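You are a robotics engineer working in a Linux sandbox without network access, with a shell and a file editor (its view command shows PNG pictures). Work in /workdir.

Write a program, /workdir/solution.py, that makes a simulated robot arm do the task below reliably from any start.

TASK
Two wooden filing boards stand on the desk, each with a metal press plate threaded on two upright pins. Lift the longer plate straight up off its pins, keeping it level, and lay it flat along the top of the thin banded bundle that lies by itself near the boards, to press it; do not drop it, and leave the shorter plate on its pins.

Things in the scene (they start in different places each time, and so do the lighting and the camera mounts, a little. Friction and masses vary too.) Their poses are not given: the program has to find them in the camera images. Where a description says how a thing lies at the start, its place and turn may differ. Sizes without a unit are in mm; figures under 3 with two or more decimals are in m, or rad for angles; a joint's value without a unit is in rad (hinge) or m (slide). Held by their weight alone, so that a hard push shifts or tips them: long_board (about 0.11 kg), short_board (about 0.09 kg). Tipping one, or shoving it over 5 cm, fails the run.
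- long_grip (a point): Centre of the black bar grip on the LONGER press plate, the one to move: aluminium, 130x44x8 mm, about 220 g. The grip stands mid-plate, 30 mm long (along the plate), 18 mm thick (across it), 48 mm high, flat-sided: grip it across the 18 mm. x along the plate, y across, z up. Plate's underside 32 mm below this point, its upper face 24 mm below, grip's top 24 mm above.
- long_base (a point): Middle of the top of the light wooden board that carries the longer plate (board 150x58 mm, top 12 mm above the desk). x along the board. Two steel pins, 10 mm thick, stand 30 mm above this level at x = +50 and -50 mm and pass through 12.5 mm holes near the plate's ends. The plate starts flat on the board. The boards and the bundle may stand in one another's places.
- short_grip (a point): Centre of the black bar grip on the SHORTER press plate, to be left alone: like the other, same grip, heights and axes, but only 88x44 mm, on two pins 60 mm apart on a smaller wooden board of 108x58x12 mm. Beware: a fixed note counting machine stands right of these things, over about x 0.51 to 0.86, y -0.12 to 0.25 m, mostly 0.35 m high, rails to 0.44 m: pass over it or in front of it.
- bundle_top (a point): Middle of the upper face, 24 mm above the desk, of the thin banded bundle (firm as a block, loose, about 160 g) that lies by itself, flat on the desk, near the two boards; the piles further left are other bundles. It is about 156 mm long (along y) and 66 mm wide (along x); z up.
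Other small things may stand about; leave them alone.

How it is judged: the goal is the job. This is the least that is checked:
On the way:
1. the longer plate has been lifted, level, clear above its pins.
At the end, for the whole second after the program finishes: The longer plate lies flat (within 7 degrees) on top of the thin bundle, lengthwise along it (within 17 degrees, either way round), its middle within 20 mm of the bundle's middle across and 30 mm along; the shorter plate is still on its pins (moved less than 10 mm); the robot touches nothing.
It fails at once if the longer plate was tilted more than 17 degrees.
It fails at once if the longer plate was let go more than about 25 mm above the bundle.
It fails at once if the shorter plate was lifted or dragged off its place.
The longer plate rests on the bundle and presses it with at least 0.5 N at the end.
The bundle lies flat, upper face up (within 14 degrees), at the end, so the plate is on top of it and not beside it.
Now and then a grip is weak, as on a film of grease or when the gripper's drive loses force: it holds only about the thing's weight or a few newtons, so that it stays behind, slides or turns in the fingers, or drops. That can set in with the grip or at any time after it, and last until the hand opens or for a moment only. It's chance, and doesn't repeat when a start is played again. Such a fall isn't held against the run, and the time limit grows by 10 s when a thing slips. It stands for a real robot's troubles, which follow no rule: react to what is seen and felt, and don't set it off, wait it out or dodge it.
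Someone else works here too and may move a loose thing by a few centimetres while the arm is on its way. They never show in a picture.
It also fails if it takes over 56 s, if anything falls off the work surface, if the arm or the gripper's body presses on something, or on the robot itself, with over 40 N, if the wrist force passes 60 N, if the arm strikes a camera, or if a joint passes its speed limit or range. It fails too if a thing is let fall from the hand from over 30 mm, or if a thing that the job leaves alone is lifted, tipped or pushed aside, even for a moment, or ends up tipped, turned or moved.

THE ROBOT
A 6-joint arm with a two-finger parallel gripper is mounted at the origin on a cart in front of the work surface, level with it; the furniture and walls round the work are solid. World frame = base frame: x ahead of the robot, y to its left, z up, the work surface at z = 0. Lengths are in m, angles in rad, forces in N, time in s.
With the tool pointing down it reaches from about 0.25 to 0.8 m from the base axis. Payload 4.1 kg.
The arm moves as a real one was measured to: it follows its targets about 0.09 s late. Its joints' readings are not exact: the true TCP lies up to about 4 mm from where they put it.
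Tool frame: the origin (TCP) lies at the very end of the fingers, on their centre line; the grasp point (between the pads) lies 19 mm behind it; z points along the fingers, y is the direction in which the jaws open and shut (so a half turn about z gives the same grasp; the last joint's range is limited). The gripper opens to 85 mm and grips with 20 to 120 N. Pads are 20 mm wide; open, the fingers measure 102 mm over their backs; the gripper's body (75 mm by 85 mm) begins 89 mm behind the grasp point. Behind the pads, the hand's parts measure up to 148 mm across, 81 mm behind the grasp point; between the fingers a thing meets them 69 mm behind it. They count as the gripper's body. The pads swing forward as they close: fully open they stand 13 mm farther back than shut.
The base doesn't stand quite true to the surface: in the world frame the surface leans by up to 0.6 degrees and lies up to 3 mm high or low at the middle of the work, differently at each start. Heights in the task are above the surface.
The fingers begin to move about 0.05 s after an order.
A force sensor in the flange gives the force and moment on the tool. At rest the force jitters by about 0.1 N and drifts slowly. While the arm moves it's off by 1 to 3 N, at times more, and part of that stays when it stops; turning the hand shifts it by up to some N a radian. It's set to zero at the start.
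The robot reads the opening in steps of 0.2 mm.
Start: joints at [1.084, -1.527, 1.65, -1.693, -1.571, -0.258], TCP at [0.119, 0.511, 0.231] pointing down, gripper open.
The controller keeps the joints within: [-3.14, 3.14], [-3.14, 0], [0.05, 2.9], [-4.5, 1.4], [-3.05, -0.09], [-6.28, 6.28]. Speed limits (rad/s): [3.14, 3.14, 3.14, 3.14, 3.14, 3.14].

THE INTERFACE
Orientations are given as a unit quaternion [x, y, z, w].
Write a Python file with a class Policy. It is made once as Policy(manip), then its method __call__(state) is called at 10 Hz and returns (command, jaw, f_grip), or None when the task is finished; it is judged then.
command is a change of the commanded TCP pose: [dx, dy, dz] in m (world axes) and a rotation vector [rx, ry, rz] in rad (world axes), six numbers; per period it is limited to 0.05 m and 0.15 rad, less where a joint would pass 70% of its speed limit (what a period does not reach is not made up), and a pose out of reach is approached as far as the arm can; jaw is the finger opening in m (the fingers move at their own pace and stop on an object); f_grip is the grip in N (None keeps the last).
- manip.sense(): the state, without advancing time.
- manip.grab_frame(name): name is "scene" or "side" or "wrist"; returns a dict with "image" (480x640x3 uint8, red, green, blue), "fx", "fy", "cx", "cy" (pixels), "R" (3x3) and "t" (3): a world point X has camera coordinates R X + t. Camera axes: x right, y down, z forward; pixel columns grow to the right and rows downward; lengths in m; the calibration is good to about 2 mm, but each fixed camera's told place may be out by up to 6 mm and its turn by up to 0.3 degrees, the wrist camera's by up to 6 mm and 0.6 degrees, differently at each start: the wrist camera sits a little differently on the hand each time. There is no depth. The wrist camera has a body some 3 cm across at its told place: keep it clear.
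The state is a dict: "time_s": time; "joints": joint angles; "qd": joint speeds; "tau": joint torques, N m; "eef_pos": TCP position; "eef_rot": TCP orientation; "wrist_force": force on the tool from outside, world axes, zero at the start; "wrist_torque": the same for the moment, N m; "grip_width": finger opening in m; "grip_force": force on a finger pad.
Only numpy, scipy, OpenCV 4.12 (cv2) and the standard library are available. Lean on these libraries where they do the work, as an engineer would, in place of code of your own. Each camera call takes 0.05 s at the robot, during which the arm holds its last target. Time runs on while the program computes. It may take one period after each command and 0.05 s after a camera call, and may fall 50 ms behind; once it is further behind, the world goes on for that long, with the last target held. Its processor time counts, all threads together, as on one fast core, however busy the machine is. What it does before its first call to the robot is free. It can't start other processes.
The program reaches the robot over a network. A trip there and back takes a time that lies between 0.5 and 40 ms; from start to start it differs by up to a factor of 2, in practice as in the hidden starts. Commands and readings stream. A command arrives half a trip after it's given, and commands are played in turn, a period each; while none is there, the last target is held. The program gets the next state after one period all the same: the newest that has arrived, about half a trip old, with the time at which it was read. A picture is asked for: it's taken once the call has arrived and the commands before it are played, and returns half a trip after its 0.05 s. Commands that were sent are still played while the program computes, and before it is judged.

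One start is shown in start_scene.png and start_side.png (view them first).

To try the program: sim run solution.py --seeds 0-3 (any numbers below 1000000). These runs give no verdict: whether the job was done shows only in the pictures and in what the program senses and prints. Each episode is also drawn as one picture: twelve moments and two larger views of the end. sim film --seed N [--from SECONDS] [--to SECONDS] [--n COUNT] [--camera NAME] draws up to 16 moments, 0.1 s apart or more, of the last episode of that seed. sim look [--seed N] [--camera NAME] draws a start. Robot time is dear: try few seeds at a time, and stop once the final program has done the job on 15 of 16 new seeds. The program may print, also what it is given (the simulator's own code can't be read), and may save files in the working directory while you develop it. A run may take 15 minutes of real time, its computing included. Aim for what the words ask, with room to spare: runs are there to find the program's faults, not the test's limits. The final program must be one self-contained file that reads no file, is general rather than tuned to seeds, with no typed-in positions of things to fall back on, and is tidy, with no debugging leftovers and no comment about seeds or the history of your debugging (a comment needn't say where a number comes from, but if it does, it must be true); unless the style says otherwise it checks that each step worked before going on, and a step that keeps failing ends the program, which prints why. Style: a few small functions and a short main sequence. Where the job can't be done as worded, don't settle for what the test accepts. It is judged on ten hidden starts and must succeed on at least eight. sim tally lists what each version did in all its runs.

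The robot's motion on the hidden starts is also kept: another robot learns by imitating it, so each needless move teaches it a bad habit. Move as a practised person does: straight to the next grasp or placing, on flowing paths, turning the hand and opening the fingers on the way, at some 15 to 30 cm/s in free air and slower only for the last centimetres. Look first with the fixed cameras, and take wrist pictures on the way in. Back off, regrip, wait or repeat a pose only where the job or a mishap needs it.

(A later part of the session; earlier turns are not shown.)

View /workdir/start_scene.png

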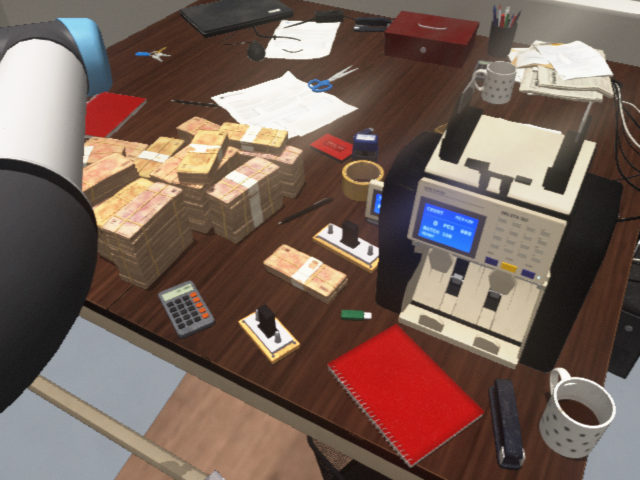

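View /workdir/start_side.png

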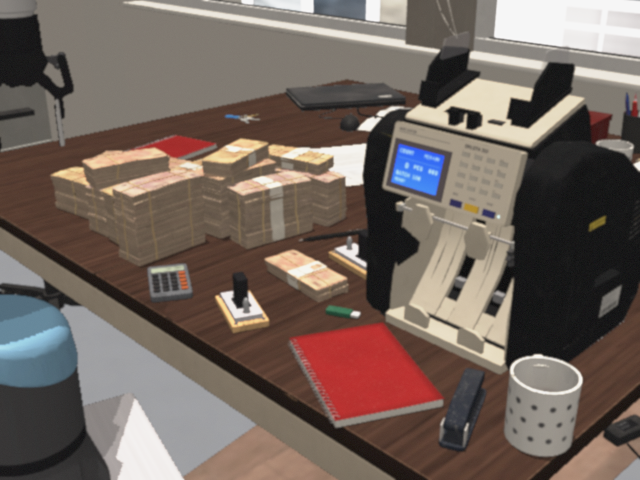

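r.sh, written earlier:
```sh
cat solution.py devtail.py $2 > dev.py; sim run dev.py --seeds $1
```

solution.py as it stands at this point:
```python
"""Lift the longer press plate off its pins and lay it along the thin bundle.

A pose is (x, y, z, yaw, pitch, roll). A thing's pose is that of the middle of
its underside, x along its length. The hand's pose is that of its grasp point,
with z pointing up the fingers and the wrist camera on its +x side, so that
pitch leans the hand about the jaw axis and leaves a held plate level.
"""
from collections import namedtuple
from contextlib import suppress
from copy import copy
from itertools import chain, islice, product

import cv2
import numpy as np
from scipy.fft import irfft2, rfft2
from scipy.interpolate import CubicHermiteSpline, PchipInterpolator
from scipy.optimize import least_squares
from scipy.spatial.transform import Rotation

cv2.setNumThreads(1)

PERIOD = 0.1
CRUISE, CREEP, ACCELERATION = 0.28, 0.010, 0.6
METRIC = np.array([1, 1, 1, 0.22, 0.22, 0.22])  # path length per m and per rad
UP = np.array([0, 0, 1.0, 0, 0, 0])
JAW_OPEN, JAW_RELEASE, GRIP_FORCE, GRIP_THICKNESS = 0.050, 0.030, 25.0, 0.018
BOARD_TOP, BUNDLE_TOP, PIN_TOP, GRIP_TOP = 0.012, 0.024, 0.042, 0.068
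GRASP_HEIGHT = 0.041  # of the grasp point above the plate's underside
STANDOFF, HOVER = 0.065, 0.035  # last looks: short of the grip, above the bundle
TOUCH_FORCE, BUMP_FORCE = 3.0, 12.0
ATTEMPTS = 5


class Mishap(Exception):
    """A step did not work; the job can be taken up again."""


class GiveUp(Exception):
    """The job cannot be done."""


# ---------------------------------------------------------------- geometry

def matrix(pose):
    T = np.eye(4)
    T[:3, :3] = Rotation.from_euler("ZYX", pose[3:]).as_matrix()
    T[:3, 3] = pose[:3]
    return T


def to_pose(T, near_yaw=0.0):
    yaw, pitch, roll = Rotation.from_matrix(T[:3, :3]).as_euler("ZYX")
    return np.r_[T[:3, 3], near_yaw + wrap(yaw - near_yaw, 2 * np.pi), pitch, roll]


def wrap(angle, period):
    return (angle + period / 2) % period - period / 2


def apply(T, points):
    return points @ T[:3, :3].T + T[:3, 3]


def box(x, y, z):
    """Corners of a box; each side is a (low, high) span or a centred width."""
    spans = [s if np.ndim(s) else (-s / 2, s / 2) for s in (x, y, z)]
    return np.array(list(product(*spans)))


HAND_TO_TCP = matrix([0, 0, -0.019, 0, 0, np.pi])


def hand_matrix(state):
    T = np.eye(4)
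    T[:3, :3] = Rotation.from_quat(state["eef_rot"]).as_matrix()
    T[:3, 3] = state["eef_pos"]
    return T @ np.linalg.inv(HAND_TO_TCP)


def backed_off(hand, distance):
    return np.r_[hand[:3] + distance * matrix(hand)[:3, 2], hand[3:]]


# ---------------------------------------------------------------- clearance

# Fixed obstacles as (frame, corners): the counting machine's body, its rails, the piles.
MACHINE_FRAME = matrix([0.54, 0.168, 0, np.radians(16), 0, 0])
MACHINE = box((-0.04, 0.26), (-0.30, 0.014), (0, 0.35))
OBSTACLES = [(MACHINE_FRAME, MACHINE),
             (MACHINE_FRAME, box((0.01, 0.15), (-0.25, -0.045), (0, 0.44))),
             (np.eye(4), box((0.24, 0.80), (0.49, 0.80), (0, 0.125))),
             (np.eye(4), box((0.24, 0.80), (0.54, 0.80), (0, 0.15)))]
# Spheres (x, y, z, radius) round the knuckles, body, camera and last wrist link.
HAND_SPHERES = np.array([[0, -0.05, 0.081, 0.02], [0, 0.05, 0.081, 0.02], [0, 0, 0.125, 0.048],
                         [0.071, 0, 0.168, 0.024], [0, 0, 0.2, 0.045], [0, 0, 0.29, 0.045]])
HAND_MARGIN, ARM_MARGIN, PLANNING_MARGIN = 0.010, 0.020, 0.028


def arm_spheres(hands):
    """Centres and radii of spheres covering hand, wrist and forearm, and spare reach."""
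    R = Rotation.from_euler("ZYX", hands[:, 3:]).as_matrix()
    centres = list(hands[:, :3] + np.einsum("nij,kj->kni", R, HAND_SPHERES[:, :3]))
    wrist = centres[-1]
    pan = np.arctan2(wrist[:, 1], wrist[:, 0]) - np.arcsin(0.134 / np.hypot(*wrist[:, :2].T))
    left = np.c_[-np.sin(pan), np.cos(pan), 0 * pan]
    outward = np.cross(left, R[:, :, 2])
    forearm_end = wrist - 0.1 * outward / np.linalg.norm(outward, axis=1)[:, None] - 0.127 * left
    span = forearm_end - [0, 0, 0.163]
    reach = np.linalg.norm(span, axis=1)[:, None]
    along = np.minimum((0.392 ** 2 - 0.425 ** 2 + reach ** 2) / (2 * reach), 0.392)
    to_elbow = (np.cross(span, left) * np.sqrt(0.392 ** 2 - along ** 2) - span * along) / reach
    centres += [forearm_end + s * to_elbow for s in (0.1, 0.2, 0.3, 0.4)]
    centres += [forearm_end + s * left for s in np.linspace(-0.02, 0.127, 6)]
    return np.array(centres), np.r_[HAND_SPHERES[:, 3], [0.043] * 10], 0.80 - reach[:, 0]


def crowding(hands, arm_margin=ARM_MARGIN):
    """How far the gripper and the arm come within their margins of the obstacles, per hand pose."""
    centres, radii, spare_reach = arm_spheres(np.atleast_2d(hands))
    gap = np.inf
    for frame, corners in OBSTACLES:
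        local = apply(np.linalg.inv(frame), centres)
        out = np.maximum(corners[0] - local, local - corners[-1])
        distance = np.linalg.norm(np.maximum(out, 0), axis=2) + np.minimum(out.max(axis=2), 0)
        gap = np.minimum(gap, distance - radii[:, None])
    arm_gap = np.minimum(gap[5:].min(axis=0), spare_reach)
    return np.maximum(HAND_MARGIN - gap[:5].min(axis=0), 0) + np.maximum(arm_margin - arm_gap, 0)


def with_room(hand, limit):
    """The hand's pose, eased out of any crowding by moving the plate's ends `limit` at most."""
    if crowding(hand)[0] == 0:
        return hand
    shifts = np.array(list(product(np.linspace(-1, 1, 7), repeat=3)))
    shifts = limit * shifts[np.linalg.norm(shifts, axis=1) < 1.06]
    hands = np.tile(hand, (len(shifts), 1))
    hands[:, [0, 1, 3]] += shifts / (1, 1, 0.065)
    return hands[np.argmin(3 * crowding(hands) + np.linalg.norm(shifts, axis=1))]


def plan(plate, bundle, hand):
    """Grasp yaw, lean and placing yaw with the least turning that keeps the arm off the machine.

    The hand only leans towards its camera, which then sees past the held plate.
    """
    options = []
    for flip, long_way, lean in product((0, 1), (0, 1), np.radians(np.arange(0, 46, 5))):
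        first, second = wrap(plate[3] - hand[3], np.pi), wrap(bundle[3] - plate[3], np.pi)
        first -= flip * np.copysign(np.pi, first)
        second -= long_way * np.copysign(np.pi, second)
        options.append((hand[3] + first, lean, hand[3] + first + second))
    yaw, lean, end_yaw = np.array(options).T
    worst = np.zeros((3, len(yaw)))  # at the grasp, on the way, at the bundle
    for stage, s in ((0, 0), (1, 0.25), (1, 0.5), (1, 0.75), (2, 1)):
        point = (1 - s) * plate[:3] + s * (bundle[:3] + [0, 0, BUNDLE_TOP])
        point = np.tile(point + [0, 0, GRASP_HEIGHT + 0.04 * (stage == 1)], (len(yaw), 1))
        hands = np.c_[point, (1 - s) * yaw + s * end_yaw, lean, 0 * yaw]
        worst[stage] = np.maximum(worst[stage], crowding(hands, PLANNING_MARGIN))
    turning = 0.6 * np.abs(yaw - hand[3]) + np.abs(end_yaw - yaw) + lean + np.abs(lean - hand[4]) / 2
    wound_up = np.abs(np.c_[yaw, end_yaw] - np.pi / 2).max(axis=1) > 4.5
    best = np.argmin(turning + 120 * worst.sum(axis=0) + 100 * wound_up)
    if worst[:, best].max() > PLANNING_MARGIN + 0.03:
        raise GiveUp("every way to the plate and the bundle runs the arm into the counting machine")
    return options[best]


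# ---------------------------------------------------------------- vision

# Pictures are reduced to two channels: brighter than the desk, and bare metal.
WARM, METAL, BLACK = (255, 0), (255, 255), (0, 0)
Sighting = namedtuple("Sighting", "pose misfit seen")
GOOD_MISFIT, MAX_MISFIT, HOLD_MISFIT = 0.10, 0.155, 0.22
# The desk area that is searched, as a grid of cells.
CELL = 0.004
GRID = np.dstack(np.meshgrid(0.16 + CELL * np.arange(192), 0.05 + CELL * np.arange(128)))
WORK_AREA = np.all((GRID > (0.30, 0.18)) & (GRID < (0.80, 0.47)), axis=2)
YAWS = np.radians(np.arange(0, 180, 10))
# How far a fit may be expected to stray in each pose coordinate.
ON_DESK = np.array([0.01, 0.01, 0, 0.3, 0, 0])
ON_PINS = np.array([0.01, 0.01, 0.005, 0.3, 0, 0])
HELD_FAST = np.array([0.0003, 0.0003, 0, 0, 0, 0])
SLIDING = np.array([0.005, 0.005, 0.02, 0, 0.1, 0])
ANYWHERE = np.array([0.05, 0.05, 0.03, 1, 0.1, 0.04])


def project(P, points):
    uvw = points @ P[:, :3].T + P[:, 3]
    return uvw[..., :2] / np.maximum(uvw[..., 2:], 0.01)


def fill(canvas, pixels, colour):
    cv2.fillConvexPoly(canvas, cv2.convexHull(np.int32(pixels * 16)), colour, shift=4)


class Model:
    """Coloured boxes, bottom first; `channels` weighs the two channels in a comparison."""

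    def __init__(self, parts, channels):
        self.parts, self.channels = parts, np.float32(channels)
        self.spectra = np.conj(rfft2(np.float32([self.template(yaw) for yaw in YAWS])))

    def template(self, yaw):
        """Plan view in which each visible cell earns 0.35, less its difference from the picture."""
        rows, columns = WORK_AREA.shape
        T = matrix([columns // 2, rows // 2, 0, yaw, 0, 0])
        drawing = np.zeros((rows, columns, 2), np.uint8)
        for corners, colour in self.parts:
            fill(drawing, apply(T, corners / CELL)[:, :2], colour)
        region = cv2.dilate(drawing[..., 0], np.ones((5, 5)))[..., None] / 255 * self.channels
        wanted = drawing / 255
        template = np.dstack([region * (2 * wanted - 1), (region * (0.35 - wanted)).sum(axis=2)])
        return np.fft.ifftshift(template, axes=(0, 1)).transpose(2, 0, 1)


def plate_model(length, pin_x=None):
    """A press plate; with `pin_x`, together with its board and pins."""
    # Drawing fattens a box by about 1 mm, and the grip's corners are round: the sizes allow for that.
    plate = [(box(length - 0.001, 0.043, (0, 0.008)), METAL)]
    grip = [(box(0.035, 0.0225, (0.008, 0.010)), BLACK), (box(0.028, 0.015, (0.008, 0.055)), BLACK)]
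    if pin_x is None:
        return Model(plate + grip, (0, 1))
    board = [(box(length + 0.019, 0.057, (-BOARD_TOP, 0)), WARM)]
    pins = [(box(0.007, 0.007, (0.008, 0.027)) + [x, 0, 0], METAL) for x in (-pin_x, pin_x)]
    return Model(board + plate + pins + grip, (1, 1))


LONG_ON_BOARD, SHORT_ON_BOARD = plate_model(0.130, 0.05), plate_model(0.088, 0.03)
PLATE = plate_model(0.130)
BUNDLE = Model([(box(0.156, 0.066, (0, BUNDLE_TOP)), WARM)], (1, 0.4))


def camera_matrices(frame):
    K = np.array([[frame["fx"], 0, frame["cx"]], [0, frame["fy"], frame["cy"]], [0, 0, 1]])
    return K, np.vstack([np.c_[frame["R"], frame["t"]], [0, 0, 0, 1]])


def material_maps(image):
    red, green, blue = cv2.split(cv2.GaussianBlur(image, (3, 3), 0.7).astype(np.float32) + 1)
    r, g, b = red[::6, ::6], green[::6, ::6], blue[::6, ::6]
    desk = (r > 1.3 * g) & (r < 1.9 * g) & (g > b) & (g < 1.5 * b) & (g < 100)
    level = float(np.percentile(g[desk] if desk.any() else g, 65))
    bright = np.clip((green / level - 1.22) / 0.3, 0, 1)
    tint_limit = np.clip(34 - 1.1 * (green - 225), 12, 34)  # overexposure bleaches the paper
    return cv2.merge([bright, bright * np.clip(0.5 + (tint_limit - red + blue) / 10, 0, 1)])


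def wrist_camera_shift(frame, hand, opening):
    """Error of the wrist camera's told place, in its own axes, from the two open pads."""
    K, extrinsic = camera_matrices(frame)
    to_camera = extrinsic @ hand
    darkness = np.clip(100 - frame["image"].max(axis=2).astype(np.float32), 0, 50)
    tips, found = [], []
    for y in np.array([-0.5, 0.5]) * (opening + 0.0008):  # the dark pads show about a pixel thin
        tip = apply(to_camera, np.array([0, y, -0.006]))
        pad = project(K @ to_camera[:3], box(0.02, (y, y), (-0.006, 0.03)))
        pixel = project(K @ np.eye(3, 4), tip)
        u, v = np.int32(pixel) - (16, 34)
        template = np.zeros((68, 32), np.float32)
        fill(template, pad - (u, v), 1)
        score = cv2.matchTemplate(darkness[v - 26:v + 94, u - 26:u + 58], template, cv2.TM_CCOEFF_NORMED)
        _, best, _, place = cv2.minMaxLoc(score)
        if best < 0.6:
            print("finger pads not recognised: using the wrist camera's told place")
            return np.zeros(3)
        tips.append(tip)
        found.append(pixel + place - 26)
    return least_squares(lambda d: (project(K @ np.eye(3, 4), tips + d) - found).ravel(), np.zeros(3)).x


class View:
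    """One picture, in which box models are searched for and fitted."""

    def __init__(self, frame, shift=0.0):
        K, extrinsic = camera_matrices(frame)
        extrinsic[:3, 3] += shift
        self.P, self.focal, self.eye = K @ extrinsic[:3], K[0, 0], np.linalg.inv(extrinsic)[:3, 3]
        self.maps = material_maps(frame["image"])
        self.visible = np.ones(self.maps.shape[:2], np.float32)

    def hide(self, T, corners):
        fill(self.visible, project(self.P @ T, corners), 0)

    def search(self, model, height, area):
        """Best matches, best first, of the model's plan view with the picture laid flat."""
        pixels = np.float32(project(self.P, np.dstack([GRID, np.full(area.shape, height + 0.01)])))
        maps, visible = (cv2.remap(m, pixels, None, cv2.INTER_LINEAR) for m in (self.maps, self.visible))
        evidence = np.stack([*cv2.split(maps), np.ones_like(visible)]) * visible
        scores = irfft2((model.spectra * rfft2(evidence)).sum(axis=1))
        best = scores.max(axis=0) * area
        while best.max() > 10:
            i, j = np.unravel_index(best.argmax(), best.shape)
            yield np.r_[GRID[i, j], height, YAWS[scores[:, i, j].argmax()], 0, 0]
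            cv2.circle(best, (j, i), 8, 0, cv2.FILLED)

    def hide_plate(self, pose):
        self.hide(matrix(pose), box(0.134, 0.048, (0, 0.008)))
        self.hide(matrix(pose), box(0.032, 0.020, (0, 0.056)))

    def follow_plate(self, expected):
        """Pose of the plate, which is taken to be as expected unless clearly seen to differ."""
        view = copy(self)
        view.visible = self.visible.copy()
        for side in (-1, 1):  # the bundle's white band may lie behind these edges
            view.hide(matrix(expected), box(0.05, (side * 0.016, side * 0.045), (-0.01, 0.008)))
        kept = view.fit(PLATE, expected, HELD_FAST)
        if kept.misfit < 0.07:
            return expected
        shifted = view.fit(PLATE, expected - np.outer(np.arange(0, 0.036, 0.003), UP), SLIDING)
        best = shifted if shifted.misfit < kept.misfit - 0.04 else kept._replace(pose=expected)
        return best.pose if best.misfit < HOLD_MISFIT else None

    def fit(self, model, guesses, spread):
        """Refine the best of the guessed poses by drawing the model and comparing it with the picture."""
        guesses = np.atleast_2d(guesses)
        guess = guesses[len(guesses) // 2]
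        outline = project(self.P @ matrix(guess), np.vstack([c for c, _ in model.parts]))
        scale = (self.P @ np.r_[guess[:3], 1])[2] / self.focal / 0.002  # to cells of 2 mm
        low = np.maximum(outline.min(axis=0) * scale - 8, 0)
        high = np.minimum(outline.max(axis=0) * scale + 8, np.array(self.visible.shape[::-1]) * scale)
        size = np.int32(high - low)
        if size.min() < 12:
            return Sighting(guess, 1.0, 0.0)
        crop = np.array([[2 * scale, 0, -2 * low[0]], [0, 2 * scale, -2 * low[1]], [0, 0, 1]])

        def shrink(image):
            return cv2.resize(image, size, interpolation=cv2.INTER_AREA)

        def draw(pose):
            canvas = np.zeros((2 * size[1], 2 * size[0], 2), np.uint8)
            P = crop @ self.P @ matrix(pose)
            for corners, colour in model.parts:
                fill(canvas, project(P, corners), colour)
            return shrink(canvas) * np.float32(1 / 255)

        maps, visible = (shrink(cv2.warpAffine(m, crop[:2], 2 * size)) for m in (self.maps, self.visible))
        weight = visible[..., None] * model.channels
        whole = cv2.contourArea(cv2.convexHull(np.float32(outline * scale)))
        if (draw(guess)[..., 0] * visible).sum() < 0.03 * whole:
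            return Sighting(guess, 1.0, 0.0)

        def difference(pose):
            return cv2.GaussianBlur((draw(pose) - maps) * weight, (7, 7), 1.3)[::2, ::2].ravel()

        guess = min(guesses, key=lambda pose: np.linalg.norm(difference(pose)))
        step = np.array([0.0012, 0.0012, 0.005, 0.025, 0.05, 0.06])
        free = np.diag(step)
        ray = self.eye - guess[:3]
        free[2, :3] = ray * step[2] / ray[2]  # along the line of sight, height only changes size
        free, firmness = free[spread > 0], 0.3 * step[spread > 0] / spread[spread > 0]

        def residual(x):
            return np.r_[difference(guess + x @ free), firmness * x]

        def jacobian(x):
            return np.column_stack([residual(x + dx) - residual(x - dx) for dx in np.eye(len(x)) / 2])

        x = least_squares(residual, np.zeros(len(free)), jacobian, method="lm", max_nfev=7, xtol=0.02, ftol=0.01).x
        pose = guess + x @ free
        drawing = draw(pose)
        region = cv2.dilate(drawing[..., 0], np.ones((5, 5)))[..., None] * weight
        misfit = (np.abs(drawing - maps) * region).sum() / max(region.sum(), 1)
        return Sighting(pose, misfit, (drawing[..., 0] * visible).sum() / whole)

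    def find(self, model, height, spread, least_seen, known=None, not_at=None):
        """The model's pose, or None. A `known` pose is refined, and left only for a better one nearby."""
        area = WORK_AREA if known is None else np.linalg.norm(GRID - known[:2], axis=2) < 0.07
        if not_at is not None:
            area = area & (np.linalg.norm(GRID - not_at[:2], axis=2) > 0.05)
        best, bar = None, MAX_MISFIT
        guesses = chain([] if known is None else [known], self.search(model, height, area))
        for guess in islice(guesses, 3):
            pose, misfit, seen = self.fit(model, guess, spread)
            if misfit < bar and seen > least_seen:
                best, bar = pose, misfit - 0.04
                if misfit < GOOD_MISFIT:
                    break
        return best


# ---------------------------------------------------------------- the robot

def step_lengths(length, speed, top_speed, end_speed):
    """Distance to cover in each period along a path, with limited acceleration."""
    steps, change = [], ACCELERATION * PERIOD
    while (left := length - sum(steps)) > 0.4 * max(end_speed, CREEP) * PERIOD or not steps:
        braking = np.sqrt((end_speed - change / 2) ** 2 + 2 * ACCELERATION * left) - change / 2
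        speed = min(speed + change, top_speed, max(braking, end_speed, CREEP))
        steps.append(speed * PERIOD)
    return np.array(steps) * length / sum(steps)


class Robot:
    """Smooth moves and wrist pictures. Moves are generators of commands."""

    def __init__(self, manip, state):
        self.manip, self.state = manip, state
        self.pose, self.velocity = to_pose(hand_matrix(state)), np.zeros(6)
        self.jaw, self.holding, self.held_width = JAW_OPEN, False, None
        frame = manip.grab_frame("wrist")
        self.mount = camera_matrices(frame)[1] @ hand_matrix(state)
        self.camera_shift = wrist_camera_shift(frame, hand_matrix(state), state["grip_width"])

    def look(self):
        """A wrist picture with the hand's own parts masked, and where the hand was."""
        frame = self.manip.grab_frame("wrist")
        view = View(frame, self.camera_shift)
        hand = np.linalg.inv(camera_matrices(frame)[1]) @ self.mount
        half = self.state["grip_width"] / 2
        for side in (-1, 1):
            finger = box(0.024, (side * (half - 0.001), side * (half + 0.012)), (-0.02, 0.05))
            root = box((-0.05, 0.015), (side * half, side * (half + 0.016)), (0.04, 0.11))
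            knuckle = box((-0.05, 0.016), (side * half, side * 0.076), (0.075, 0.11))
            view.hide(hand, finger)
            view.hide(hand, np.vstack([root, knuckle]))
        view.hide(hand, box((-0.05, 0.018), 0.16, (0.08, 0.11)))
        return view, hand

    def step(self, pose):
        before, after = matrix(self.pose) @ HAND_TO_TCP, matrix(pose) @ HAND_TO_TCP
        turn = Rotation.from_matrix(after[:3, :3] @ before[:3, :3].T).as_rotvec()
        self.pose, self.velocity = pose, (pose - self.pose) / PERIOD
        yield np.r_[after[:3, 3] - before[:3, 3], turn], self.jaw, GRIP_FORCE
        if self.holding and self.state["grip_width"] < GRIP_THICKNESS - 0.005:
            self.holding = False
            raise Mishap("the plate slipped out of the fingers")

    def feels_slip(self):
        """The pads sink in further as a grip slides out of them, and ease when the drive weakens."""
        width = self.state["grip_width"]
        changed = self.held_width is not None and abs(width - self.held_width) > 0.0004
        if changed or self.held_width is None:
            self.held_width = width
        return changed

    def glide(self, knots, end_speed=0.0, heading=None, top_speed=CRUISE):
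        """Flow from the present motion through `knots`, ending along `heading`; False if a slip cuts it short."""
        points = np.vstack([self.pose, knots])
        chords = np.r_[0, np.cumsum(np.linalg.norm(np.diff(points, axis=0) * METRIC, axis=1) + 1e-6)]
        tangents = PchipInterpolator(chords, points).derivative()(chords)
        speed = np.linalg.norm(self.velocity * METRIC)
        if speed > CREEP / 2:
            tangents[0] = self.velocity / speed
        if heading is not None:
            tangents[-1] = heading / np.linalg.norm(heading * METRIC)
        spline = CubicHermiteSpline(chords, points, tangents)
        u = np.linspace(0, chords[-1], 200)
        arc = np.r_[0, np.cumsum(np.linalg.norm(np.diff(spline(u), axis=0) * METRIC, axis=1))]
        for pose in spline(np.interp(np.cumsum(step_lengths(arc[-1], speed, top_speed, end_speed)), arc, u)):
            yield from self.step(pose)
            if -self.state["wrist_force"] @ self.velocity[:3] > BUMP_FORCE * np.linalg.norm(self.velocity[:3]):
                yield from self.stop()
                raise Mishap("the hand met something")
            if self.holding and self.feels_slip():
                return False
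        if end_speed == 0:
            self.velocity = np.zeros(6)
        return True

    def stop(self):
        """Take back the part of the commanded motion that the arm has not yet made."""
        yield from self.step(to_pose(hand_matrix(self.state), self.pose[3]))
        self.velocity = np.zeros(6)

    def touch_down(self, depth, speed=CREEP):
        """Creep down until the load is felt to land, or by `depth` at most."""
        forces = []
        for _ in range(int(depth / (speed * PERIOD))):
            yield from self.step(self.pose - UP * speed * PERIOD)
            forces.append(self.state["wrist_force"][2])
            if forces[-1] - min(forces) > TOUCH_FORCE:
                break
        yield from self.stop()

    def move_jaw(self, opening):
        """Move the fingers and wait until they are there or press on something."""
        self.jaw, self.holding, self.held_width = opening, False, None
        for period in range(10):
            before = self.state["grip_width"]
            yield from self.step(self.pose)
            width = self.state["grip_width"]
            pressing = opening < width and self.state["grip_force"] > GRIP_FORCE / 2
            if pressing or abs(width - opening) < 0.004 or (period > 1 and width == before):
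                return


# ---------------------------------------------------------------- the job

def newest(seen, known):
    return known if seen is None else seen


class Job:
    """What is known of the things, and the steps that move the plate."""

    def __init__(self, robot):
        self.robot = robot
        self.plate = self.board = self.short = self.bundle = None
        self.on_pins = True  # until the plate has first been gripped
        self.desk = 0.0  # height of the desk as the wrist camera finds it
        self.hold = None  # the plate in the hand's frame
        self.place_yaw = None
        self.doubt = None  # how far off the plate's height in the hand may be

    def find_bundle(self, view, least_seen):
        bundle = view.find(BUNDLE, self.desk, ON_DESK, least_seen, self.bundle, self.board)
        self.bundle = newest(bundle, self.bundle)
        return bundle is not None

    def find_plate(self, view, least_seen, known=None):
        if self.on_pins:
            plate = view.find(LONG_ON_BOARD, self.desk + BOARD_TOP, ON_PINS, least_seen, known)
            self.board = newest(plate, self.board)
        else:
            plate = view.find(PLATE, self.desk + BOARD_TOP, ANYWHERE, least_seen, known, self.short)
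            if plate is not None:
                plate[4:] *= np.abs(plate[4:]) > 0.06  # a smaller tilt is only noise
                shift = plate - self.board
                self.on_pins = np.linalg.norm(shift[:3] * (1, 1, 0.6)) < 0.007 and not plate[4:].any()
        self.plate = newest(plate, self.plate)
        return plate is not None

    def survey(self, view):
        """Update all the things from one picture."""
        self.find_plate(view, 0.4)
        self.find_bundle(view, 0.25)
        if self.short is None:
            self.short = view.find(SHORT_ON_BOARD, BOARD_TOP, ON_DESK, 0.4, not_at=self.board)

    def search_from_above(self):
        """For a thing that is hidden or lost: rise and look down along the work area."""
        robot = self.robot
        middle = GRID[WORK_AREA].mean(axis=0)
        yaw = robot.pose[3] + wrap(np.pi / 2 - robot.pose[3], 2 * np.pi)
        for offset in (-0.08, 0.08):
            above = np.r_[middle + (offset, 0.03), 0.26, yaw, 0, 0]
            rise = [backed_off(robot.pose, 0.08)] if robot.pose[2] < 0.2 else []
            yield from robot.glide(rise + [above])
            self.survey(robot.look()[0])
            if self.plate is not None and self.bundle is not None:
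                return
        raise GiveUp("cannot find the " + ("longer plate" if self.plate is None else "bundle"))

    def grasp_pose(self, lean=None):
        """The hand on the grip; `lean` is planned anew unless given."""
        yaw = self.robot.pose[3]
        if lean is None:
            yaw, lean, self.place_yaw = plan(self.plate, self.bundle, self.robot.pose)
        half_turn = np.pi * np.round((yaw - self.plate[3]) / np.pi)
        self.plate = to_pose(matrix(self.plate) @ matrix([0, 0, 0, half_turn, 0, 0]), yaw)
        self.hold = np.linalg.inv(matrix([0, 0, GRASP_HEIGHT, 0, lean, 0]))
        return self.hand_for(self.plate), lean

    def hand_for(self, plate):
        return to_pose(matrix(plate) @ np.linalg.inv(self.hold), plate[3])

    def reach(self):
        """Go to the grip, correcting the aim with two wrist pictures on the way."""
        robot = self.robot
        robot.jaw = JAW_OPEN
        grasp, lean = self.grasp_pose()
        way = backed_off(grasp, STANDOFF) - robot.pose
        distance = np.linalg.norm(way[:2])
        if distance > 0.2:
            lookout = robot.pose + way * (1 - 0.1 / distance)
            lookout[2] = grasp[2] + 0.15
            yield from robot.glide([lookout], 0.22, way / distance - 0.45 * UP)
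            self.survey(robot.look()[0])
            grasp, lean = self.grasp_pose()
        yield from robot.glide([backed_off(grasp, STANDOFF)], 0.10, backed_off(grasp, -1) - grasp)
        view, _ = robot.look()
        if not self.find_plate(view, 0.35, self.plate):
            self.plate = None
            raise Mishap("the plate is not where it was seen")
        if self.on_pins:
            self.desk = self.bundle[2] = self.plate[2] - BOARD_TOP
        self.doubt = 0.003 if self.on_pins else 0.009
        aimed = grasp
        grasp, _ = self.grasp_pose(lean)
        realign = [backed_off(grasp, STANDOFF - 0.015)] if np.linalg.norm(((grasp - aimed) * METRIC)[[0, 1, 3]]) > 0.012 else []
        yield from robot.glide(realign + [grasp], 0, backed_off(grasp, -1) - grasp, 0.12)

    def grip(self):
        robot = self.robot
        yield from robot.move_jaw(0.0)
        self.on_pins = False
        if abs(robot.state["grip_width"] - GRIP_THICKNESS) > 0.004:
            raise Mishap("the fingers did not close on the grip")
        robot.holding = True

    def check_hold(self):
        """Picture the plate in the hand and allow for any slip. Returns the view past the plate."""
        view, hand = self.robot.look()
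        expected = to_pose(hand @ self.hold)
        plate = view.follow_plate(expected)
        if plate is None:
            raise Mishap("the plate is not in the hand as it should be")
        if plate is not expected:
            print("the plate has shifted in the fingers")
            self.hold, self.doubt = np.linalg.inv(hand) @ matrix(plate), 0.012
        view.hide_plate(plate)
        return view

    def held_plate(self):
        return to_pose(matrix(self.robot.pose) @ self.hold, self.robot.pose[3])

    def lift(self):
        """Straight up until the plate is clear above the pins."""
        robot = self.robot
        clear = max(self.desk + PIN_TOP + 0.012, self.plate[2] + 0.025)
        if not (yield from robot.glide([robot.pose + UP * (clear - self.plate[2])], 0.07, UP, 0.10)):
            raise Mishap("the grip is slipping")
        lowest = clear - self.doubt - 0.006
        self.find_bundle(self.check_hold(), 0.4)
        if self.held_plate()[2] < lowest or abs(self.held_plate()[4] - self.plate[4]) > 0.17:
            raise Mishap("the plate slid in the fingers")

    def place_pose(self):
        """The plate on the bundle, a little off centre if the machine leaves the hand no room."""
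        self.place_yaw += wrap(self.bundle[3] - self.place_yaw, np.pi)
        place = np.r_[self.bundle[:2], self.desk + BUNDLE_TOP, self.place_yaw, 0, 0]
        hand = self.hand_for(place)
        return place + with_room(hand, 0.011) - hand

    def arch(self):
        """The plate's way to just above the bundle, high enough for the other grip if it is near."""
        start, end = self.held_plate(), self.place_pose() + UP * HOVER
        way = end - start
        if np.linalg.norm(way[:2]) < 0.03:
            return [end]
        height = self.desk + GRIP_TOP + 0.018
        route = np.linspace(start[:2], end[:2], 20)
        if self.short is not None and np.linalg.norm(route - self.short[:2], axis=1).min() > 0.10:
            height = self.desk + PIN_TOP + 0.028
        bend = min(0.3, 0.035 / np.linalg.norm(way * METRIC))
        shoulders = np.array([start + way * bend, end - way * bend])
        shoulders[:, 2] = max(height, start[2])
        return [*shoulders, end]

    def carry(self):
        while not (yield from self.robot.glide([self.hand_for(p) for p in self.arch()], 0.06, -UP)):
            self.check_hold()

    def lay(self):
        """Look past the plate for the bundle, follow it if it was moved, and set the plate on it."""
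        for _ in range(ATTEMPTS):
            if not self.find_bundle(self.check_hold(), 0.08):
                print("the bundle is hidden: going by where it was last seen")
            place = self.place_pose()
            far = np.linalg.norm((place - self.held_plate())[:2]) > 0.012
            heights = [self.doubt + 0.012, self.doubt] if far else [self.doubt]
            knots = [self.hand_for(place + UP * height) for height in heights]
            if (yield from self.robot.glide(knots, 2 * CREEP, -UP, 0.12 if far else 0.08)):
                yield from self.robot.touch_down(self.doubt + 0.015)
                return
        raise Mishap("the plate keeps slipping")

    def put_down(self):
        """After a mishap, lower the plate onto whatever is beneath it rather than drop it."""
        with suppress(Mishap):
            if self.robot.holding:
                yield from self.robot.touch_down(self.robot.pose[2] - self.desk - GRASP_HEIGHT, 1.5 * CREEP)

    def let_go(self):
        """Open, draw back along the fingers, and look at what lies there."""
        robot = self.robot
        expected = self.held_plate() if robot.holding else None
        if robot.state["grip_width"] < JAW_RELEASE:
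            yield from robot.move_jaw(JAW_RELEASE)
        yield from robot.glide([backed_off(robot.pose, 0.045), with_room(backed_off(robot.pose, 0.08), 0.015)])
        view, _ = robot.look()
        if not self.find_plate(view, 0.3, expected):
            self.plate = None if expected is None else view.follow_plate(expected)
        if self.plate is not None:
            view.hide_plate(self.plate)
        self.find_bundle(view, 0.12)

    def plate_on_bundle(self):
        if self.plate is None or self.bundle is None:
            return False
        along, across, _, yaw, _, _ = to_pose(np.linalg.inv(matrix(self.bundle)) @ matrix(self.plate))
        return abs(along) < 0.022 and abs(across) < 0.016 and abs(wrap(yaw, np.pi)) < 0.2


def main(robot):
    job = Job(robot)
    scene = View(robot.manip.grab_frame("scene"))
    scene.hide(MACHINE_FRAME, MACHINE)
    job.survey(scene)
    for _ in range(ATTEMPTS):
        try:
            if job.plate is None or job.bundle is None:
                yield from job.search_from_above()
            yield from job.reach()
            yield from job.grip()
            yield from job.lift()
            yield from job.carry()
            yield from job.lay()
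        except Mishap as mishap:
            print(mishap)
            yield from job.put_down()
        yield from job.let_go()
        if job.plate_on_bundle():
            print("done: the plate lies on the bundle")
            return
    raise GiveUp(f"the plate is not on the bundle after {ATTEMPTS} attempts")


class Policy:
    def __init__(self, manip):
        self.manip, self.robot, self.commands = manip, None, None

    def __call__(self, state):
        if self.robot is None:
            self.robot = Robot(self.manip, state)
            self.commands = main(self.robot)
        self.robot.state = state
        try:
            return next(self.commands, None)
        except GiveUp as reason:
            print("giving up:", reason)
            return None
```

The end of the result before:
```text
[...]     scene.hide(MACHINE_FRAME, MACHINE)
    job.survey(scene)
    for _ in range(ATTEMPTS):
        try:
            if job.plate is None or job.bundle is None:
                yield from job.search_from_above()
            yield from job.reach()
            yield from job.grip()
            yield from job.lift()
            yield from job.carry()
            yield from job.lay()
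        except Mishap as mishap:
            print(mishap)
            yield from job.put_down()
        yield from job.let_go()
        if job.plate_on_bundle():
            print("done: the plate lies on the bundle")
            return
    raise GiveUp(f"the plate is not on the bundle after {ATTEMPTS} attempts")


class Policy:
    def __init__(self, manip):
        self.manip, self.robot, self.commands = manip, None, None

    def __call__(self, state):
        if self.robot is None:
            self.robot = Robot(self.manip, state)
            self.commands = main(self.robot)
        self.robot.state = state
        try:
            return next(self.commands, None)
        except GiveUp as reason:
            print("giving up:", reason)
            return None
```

```bash
cd /workdir; python3 - <<'E'
s=open('solution.py').read()
def R(a,b):
    global s
    assert s.count(a)==1,a
    s=s.replace(a,b)
R("ANYWHERE = np.array([0.05, 0.05, 0.03, 1, 0.1, 0.04])\n","""ANYWHERE = np.array([0.05, 0.05, 0.03, 1, 0.1, 0.04])
# Ways in which a fallen plate may lie against something.
TILTS = np.array([(0, 0, 0, 0, pitch, roll)
                  for pitch, roll in product((-0.2, 0, 0.2), (-0.5, -0.25, 0, 0.25, 0.5))])
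""")
R("known=None, not_at=None):","known=None, not_at=None, tilts=0):")
R("self.fit(model, guess, spread)\n            if","self.fit(model, guess + tilts, spread)\n            if")
R('''            plate = view.find(PLATE, self.desk + BOARD_TOP, ANYWHERE, least_seen, known, self.short)
''','''            search = partial(view.find, PLATE, self.desk + BOARD_TOP, ANYWHERE, least_seen, known, self.short)
            plate = search()
            if plate is None:
                plate = search(tilts=TILTS)
''')
R("from itertools","from functools import partial\nfrom itertools")
R("# Fixed obstacles as (frame, corners): the counting machine's body, its rails, the piles.","# Keep-out boxes as (frame, corners), sized from camera pictures: the counting machine's\n# body, its rails, and the piles on the left.")
R('"""Centres and radii of spheres covering hand, wrist and forearm, and spare reach."""','"""Centres and radii of spheres covering hand, wrist and forearm (a UR5e\'s), and spare reach."""')
R("# Spheres (x, y, z, radius) round the knuckles, body, camera and last wrist link.","# Spheres (x, y, z, radius) round the knuckles, body, camera, flange and wrist centre.")
R("        self.on_pins = True  # until the plate has first been gripped\n","        self.on_pins = True  # whether the plate is known to lie on its board\n")
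R('''        realign = [backed_off(grasp, STANDOFF - 0.015)] if np.linalg.norm(((grasp - aimed) * METRIC)[[0, 1, 3]]) > 0.012 else []
        yield from robot.glide(realign + [grasp], 0,''','''        far = np.linalg.norm(((grasp - aimed) * METRIC)[[0, 1, 3]]) > 0.012
        knots = [backed_off(grasp, STANDOFF - 0.015), grasp] if far else [grasp]
        yield from robot.glide(knots, 0,''')
R('''        """Flow from the present motion through `knots`, ending along `heading`; False if a slip cuts it short."""''','''        """Flow on through `knots`, ending along `heading`. Returns False if a slip cuts it short."""''')
R("    def carry(self):\n",'    def carry(self):\n        """Follow the arch, laying it out afresh whenever the plate slips."""\n')
R('''        best = shifted if shifted.misfit < kept.misfit - 0.04 else kept._replace(pose=expected)
        return best.pose if best.misfit < HOLD_MISFIT else None
''','''        if shifted.misfit < min(kept.misfit - 0.04, HOLD_MISFIT):
            return shifted.pose
        return expected if kept.misfit < HOLD_MISFIT else None
''')
R('"""Pose of the plate, which is taken to be as expected unless clearly seen to differ."""','"""The plate\'s pose: `expected` itself unless clearly seen to differ; None if not seen."""')
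R("# How far a fit may be expected to stray in each pose coordinate.","# How far a fit may be expected to stray in each pose coordinate; 0 holds it fixed.")
R('Sighting = namedtuple("Sighting", "pose misfit seen")','Sighting = namedtuple("Sighting", "pose misfit seen")  # mean difference; share of the model in view')
open('solution.py','w').write(s)
E
cat > inj3.py <<'E'
_fs=Robot.feels_slip;_n=[0]
def _g(self):
    _n[0]+=1
    return _fs(self) or _n[0] in (11,23)
Robot.feels_slip=_g
E
(cat inj2.py; echo "OFF=[0.0,-0.04,0,0,0,0];DZ=.002") > inj2c.py
sh r.sh 1 inj3.py;  sh r.sh 2 inj2b.py; sh r.sh 11 inj2c.py
```

```text
seed 1: ran (8.93 s, 0.07 s of it while the program computed)
  peaks (forces smoothed over 0.04 s; joint_speed as a share of its limit): {'wrist_N': 6.89, 'joint_speed': 0.27}
  printed:
    log 622786
    plan [ 89.  20. 104.]
    plan [ 91.  20. 104.]
    the plate has shifted in the fingers
    the plate has shifted in the fingers
    rel [-2.6 -0.2 20.7  0.8  0.   0. ]
    done: the plate lies on the bundle
    shift [-2.8785  1.9937 -1.7718] crowd 0.0
seed 1 drawn, picture: /workdir/pics/film_35_1.png
1 run
seed 2: ran (14.18 s)
  peaks (forces smoothed over 0.04 s; joint_speed as a share of its limit): {'wrist_N': 4.76, 'joint_speed': 0.33}; upsets: ['bundle was moved 19 mm at 2.2 s']
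  printed:
    log 522568
    plan [ 94.  20. 158.]
    plan [ 95.  20. 159.]
    injected loss
    rel [106.1  12.8  25.1  14.8  10.5   0. ]
    plan [174.   5. 159.]
    the plate has shifted in the fingers
    rel [-0.7 -1.2 26.2 -0.1  0.   0. ]
    done: the plate lies on the bundle
    shift [2.0976 3.4073 1.8067] crowd 0.0
seed 2 drawn, picture: /workdir/pics/film_36_2.png
1 run
seed 11: ran (10.13 s, 0.05 s of it while the program computed)
  peaks (forces smoothed over 0.04 s; joint_speed as a share of its limit): {'wrist_N': 3.97, 'joint_speed': 0.26}
  printed:
    log 046759
    plan [75. 15. 90.]
    plan [77. 15. 92.]
    injected loss
    giving up: cannot find the longer plate
    shift [3.1608 3.7674 2.7213] crowd 0.0
seed 11 drawn, picture: /workdir/pics/film_37_11.png
1 run
```

```bash
cd /workdir; python3 show.py 622786 046759
```

View /workdir/w.png

```text
== 622786
1 t=0.0 L [0.3859 0.2934 0.0061 1.5607 0.     0.    ] mis 0.065 seen 0.78 
1 t=0.0 B [0.6144 0.3586 0.     1.8212 0.     0.    ] mis 0.027 seen 0.98 
1 t=0.0 S [0.4989 0.3223 0.012  1.7989 0.     0.    ] mis 0.062 seen 0.67 
2 t=1.3 L [0.38   0.288  0.0072 1.5859 0.     0.    ] mis 0.057 seen 0.66 
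2 t=1.3 B [0.6144 0.3586 0.     1.8212 0.     0.    ] mis 1.000 seen 0.00 
2 t=1.3 B [0.576  0.382  0.     1.7453 0.     0.    ] mis 1.000 seen 0.00 
2 t=1.3 B [0.5885 0.3477 0.     1.7893 0.     0.    ] mis 0.000 seen 0.00 
3 t=1.9 L [0.3781 0.2868 0.0085 1.5871 0.     0.    ] mis 0.040 seen 0.85 
4 t=3.4 P [ 0.3781  0.2869  0.0448  1.5871 -0.0001  0.0001] mis 0.077 seen 0.48 d [-0.0475  0.0524  0.      0.      0.      0.    ]
4 t=3.4 P [0.3773 0.2878 0.0469 1.5871 0.0286 0.0001] mis 0.069 seen 0.56 d [-0.8294  0.9631  2.0275  0.     28.7191  0.    ]
4 t=3.4 B [ 0.6144  0.3586 -0.0035  1.8212  0.      0.    ] mis 1.000 seen 0.00 
4 t=3.4 B [ 0.588   0.294  -0.0035  1.9199  0.      0.    ] mis 1.000 seen 0.00 
4 t=3.4 B [ 0.572   0.334  -0.0035  1.9199  0.      0.    ] mis 1.000 seen 0.00 
5 t=4.1 P [ 0.474   0.3168  0.0826  1.6818 -0.0001  0.0004] mis 0.132 seen 0.48 d [0.3756 0.8925 0.     0.     0.     0.    ]
5 t=4.1 P [ 0.4745  0.3271  0.099   1.6818 -0.0815  0.0004] mis 0.089 seen 0.66 d [  0.8299  11.1708  16.4567   0.     -81.4301   0.    ]
6 t=4.8 P [ 0.6125  0.3571  0.0615  1.8197 -0.0008  0.0012] mis 0.170 seen 0.47 d [-0.4423 -1.0927  0.      0.      0.      0.    ]
6 t=4.8 P [0.6134 0.3466 0.0475 1.8197 0.0782 0.0012] mis 0.060 seen 0.47 d [  0.4528 -11.6054 -13.9991   0.      78.9878   0.    ]
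6 t=4.8 B [ 0.6104  0.3548 -0.0035  1.8658  0.      0.    ] mis 0.054 seen 0.42 
7 t=7.6 P [0.6111 0.3528 0.0172 1.8721 0.0208 0.0208] mis 0.065 seen 0.77 d [ 0.6989 -1.9627 -3.233   6.3019 20.7797 20.8887]
7 t=7.6 B [ 0.6102  0.3552 -0.0035  1.8582  0.      0.    ] mis 0.055 seen 0.36 
== 046759
1 t=0.0 L [0.5161 0.359  0.0071 1.317  0.     0.    ] mis 0.069 seen 0.74 
1 t=0.0 B [0.3626 0.3293 0.     1.5745 0.     0.    ] mis 0.058 seen 1.03 
1 t=0.0 S [0.6385 0.3174 0.012  1.3915 0.     0.    ] mis 0.065 seen 0.55 
2 t=1.5 L [0.5241 0.36   0.0041 1.3471 0.     0.    ] mis 0.039 seen 0.80 
2 t=1.5 B [0.375  0.3341 0.     1.6054 0.     0.    ] mis 0.057 seen 1.02 
3 t=2.3 L [0.5201 0.3593 0.0044 1.3428 0.     0.    ] mis 0.034 seen 0.85 
4 t=3.7 P [0.5203 0.3594 0.0406 1.3428 0.     0.0002] mis 0.070 seen 0.47 d [0.2399 0.022  0.     0.     0.     0.    ]
4 t=3.7 B [ 0.3686  0.3274 -0.0076  1.5951  0.      0.    ] mis 0.045 seen 0.70 
5 t=6.5 P [0.612  0.41   0.0044 1.9199 0.     0.    ] mis 1.000 seen 0.00 d [0. 0. 0. 0. 0. 0.]
5 t=6.5 P [ 0.5154  0.2019 -0.0025  2.8886  0.0002 -0.0006] mis 0.015 seen 0.00 d [ 11.4446 -16.1317  -6.8933  96.053    0.2413  -0.5822]
5 t=6.5 P [ 0.5828  0.1874  0.0042  2.8507 -0.0005 -0.0001] mis 0.001 seen 0.00 d [-1.2491 -6.5998 -0.1621 58.1945 -0.4509 -0.0652]
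5 t=6.5 P [0.612  0.41   0.0044 1.9199 0.     0.    ] mis 1.000 seen 0.00 d [  0.   0.   0.   0. 200. 500.]
5 t=6.5 P [ 0.5086  0.2092  0.002   2.7882  0.2029 -0.5013] mis 0.041 seen 0.00 d [  4.6092  -8.8389  -2.342   -4.3325 402.8806  -1.2582]
5 t=6.5 P [ 0.584   0.1939  0.0044  2.7954 -0.     -0.5   ] mis 0.000 seen 0.00 d [ -0.0106  -0.1112  -0.0035   2.8253 199.9819  -0.0016]
5 t=6.5 B [ 0.3706  0.3301 -0.0076  1.6074  0.      0.    ] mis 0.043 seen 0.95 
6 t=7.7 P [ 0.4137  0.2082 -0.0362  1.3174  0.0284  0.0283] mis 0.233 seen 0.06 d [  1.72   -13.7628 -40.6135  95.6558  28.4058  28.2937]
6 t=7.7 P [ 0.5509  0.1967 -0.0274  2.0128  0.0043 -0.0018] mis 0.045 seen 0.00 d [ 10.8878 -25.3108 -31.825  -81.626    4.3121  -1.7631]
6 t=7.7 P [ 0.8255  0.2956 -0.0547  2.0167  0.1323 -0.009 ] mis 0.282 seen 0.19 d [ 41.4995 -10.3849 -59.0734 -77.6566 132.2863  -8.9853]
6 t=7.7 P [ 0.4166  0.2252  0.0028  1.3641 -0.0236  0.5386] mis 0.233 seen 0.08 d [   4.5815    3.2375   -1.6205  142.3925  176.4422 1038.6453]
6 t=7.7 P [ 0.5431  0.2115 -0.01    2.0082 -0.197   0.5059] mis 0.078 seen 0.01 d [   3.0685  -10.5306  -14.3531  -86.1971    3.0261 1005.9271]
6 t=7.7 P [0.7791 0.3077 0.0137 2.0588 0.0539 0.247 ] mis 0.298 seen 0.18 d [ -4.9343   1.7357   9.2999 -35.5453 253.9008 746.9569]
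6 t=7.7 B [ 0.3718  0.3307 -0.0076  1.605   0.      0.    ] mis 0.054 seen 1.00 
7 t=8.7 P [ 0.2792  0.459  -0.0675  1.3274  0.0032  0.0009] mis 0.220 seen 0.25 d [-48.7726  13.0211 -71.832  105.6753   3.1655   0.9393]
7 t=8.7 P [0.692  0.202  0.0044 1.7453 0.     0.    ] mis 1.000 seen 0.00 d [0. 0. 0. 0. 0. 0.]
7 t=8.7 P [ 0.7363  0.2055  0.0033  2.9144 -0.0008  0.    ] mis 0.005 seen 0.00 d [  4.2594  -4.4819  -1.0874 -52.631   -0.8165   0.0395]
7 t=8.7 P [ 0.2855  0.4588 -0.0647  1.2191 -0.1549 -0.2535] mis 0.224 seen 0.25 d [-42.5324  12.8217 -69.0513  -2.6158  45.1333 246.5433]
7 t=8.7 P [0.692  0.202  0.0044 1.7453 0.     0.    ] mis 1.000 seen 0.00 d [  0.   0.   0.   0. 200. 500.]
7 t=8.7 P [ 0.7336  0.21    0.0043  2.964   0.2    -0.5   ] mis 0.000 seen 0.00 d [  1.607   -0.0243  -0.0472  -3.0831 400.0154   0.    ]
7 t=8.7 B [ 0.3727  0.3292 -0.0076  1.6008  0.      0.    ] mis 0.064 seen 1.02
```

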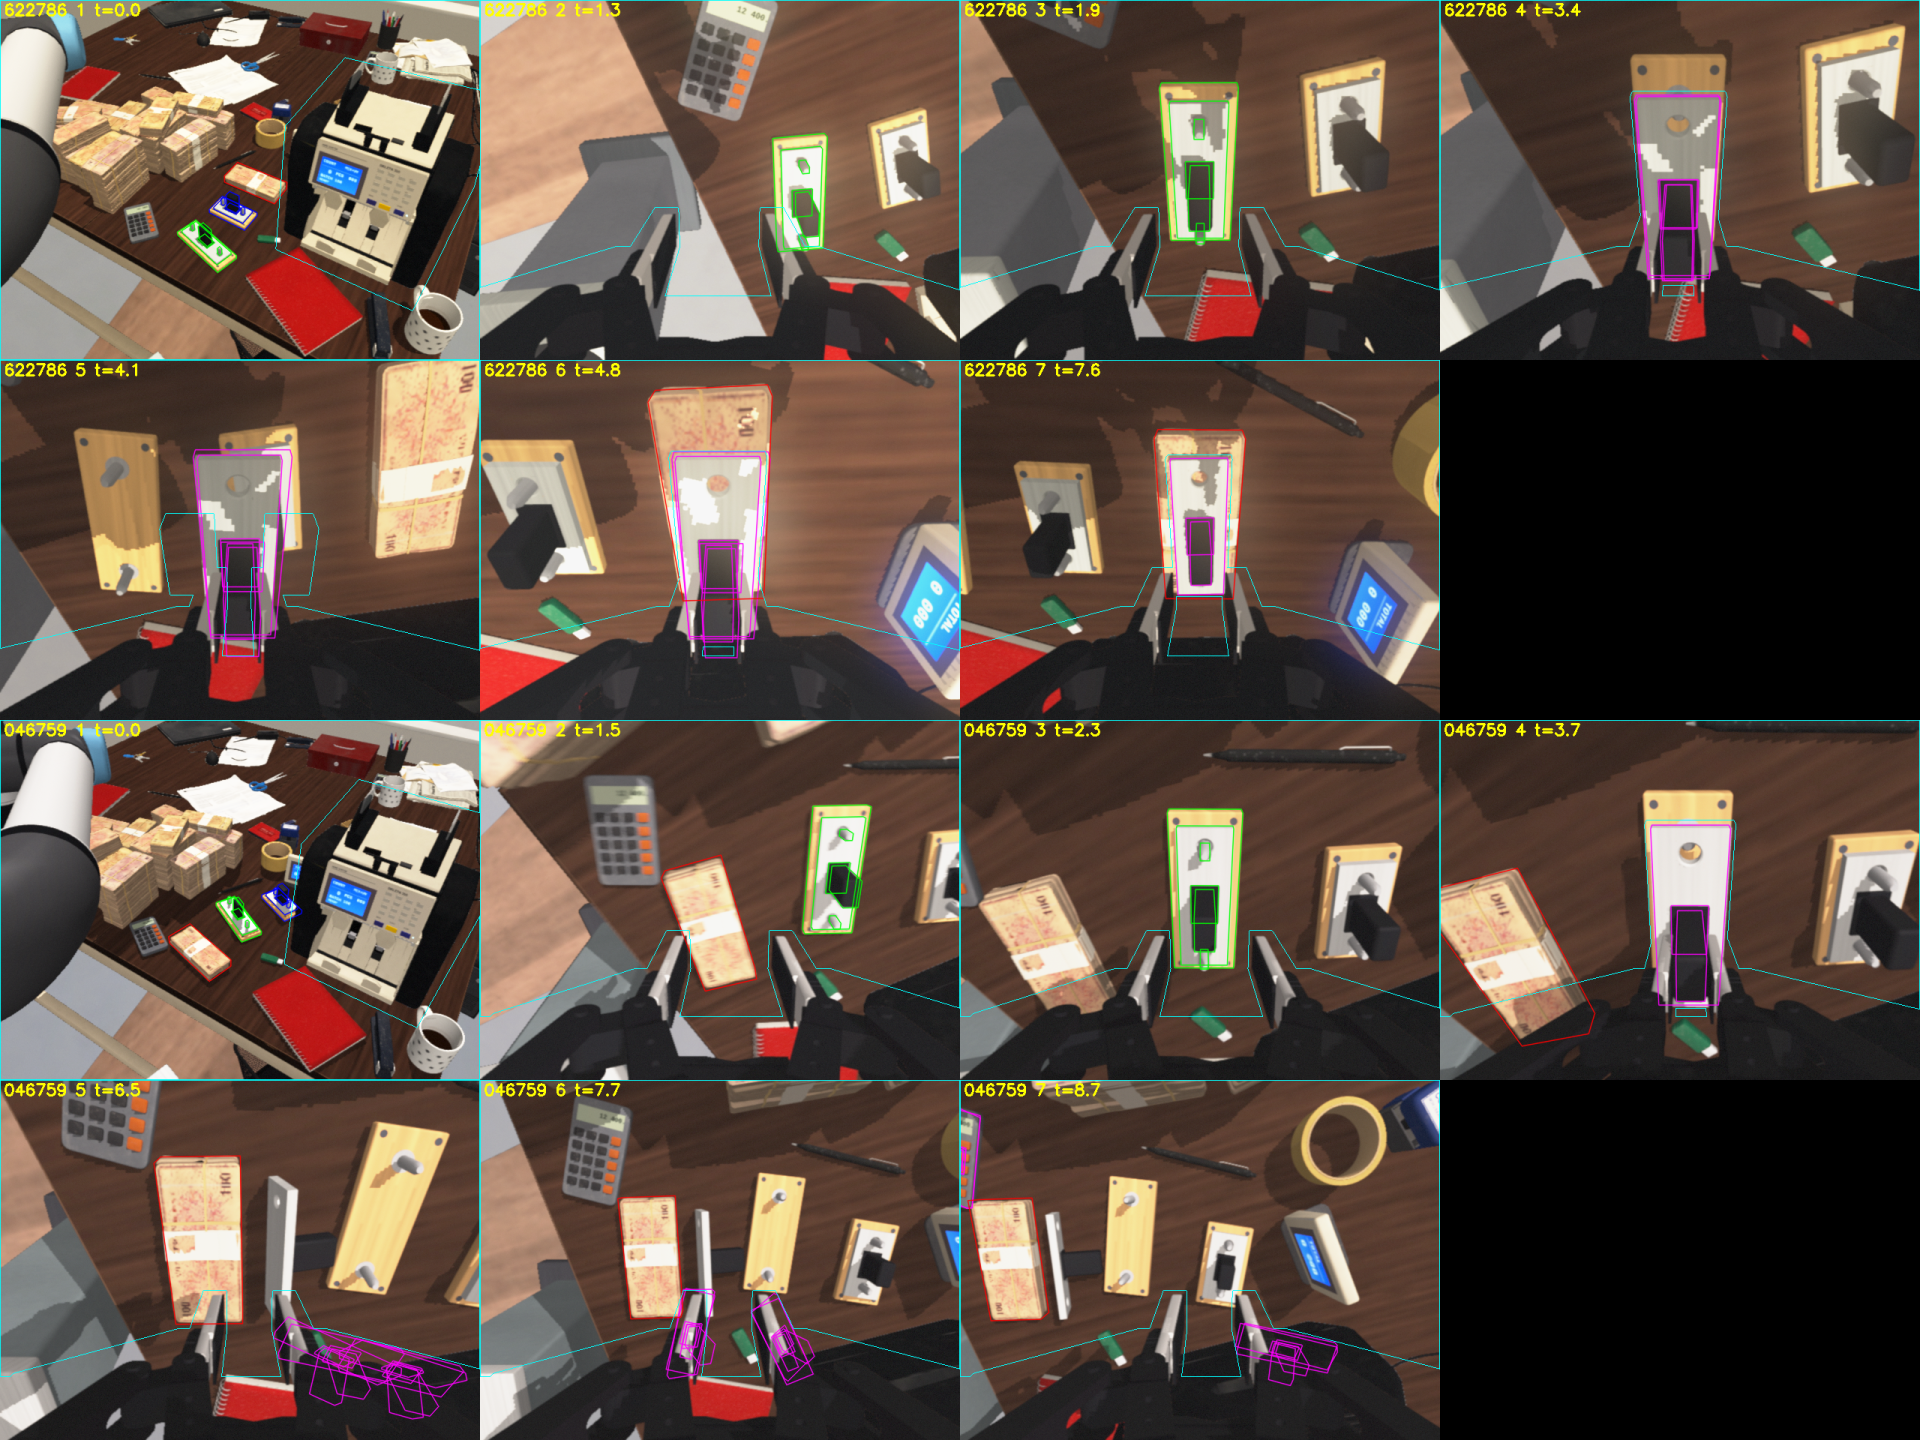

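```bash
cd /workdir; python3 - <<'E'
s=open('solution.py').read()
def R(a,b):
    global s
    assert s.count(a)==1,a
    s=s.replace(a,b)
a=s.index("# Ways in which");b=s.index("\n\ndef project");s=s[:a]+s[b:]
R(", tilts=0):","):");R("guess + tilts","guess");R("from functools import partial\n","")
R('''            search = partial(view.find, PLATE, self.desk + BOARD_TOP, ANYWHERE, least_seen, known, self.short)
            plate = search()
            if plate is None:
                plate = search(tilts=TILTS)
''','''            plate = view.find(PLATE, self.desk + BOARD_TOP, ANYWHERE, least_seen, known, self.short)
''')
R('''        if shifted.misfit < min(kept.misfit - 0.04, HOLD_MISFIT):
''','''        climbed = shifted.pose[2] > expected[2] + 0.004  # it cannot: something bright lies behind it
        if shifted.misfit < min(kept.misfit - 0.04, HOLD_MISFIT) and not climbed:
''')
R('''            raise Mishap("the plate is not in the hand as it should be")
        if plate is not expected:
''','''            print("cannot make out the plate in the fingers")
            plate, self.doubt = expected, HOVER
        elif plate is not expected:
''')
R('''        if self.held_plate()[2] < lowest or abs(self.held_plate()[4] - self.plate[4]) > 0.17:
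''','''        held = self.held_plate()
        if self.doubt >= HOVER or held[2] < lowest or abs(held[4] - self.plate[4]) > 0.17:
''')
open('solution.py','w').write(s)
E
python3 -m pyflakes solution.py 2>/dev/null; awk 'length>115' solution.py; sim run solution.py --seeds 100-107
```

```text
seed 100: ran (8.51 s, 0.07 s of it while the program computed)
  peaks (forces smoothed over 0.04 s; joint_speed as a share of its limit): {'wrist_N': 4.6, 'joint_speed': 0.43}
  printed:
    done: the plate lies on the bundle
seed 101: ran (7.79 s, 0.06 s of it while the program computed)
  peaks (forces smoothed over 0.04 s; joint_speed as a share of its limit): {'wrist_N': 3.69, 'joint_speed': 0.27}
  printed:
    done: the plate lies on the bundle
seed 102: ran (7.69 s, 0.07 s of it while the program computed)
  peaks (forces smoothed over 0.04 s; joint_speed as a share of its limit): {'wrist_N': 4.75, 'joint_speed': 0.25}; upsets: ['bundle was moved 26 mm at 1.9 s']
  printed:
    done: the plate lies on the bundle
seed 103: ran (11.31 s, 0.06 s of it while the program computed)
  peaks (forces smoothed over 0.04 s; joint_speed as a share of its limit): {'wrist_N': 14.0, 'joint_speed': 0.23}; upsets: ['bundle was moved 18 mm at 1.7 s']
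  printed:
    the grip is slipping
    done: the plate lies on the bundle
seed 104: ran (8.83 s)
  peaks (forces smoothed over 0.04 s; joint_speed as a share of its limit): {'wrist_N': 14.99, 'joint_speed': 0.34}
  printed:
    done: the plate lies on the bundle
seed 105: ran (8.12 s)
  peaks (forces smoothed over 0.04 s; joint_speed as a share of its limit): {'wrist_N': 5.6, 'joint_speed': 0.31}; upsets: ['bundle was moved 29 mm at 1.7 s']
  printed:
    done: the plate lies on the bundle
seed 106: ran (8.41 s)
  peaks (forces smoothed over 0.04 s; joint_speed as a share of its limit): {'wrist_N': 22.01, 'joint_speed': 0.22}
  printed:
    done: the plate lies on the bundle
seed 107: ran (10.84 s)
  peaks (forces smoothed over 0.04 s; joint_speed as a share of its limit): {'wrist_N': 10.84, 'joint_speed': 0.17}
  printed:
    the grip is slipping
    done: the plate lies on the bundle
seed 100 drawn, picture: /workdir/pics/film_45_100.png
seed 101 drawn, picture: /workdir/pics/film_45_101.png
seed 102 drawn, picture: /workdir/pics/film_45_102.png
seed 103 drawn, picture: /workdir/pics/film_45_103.png
seed 104 drawn, picture: /workdir/pics/film_45_104.png
seed 105 drawn, picture: /workdir/pics/film_45_105.png
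seed 106 drawn, picture: /workdir/pics/film_45_106.png
seed 107 drawn, picture: /workdir/pics/film_45_107.png
8 run
```

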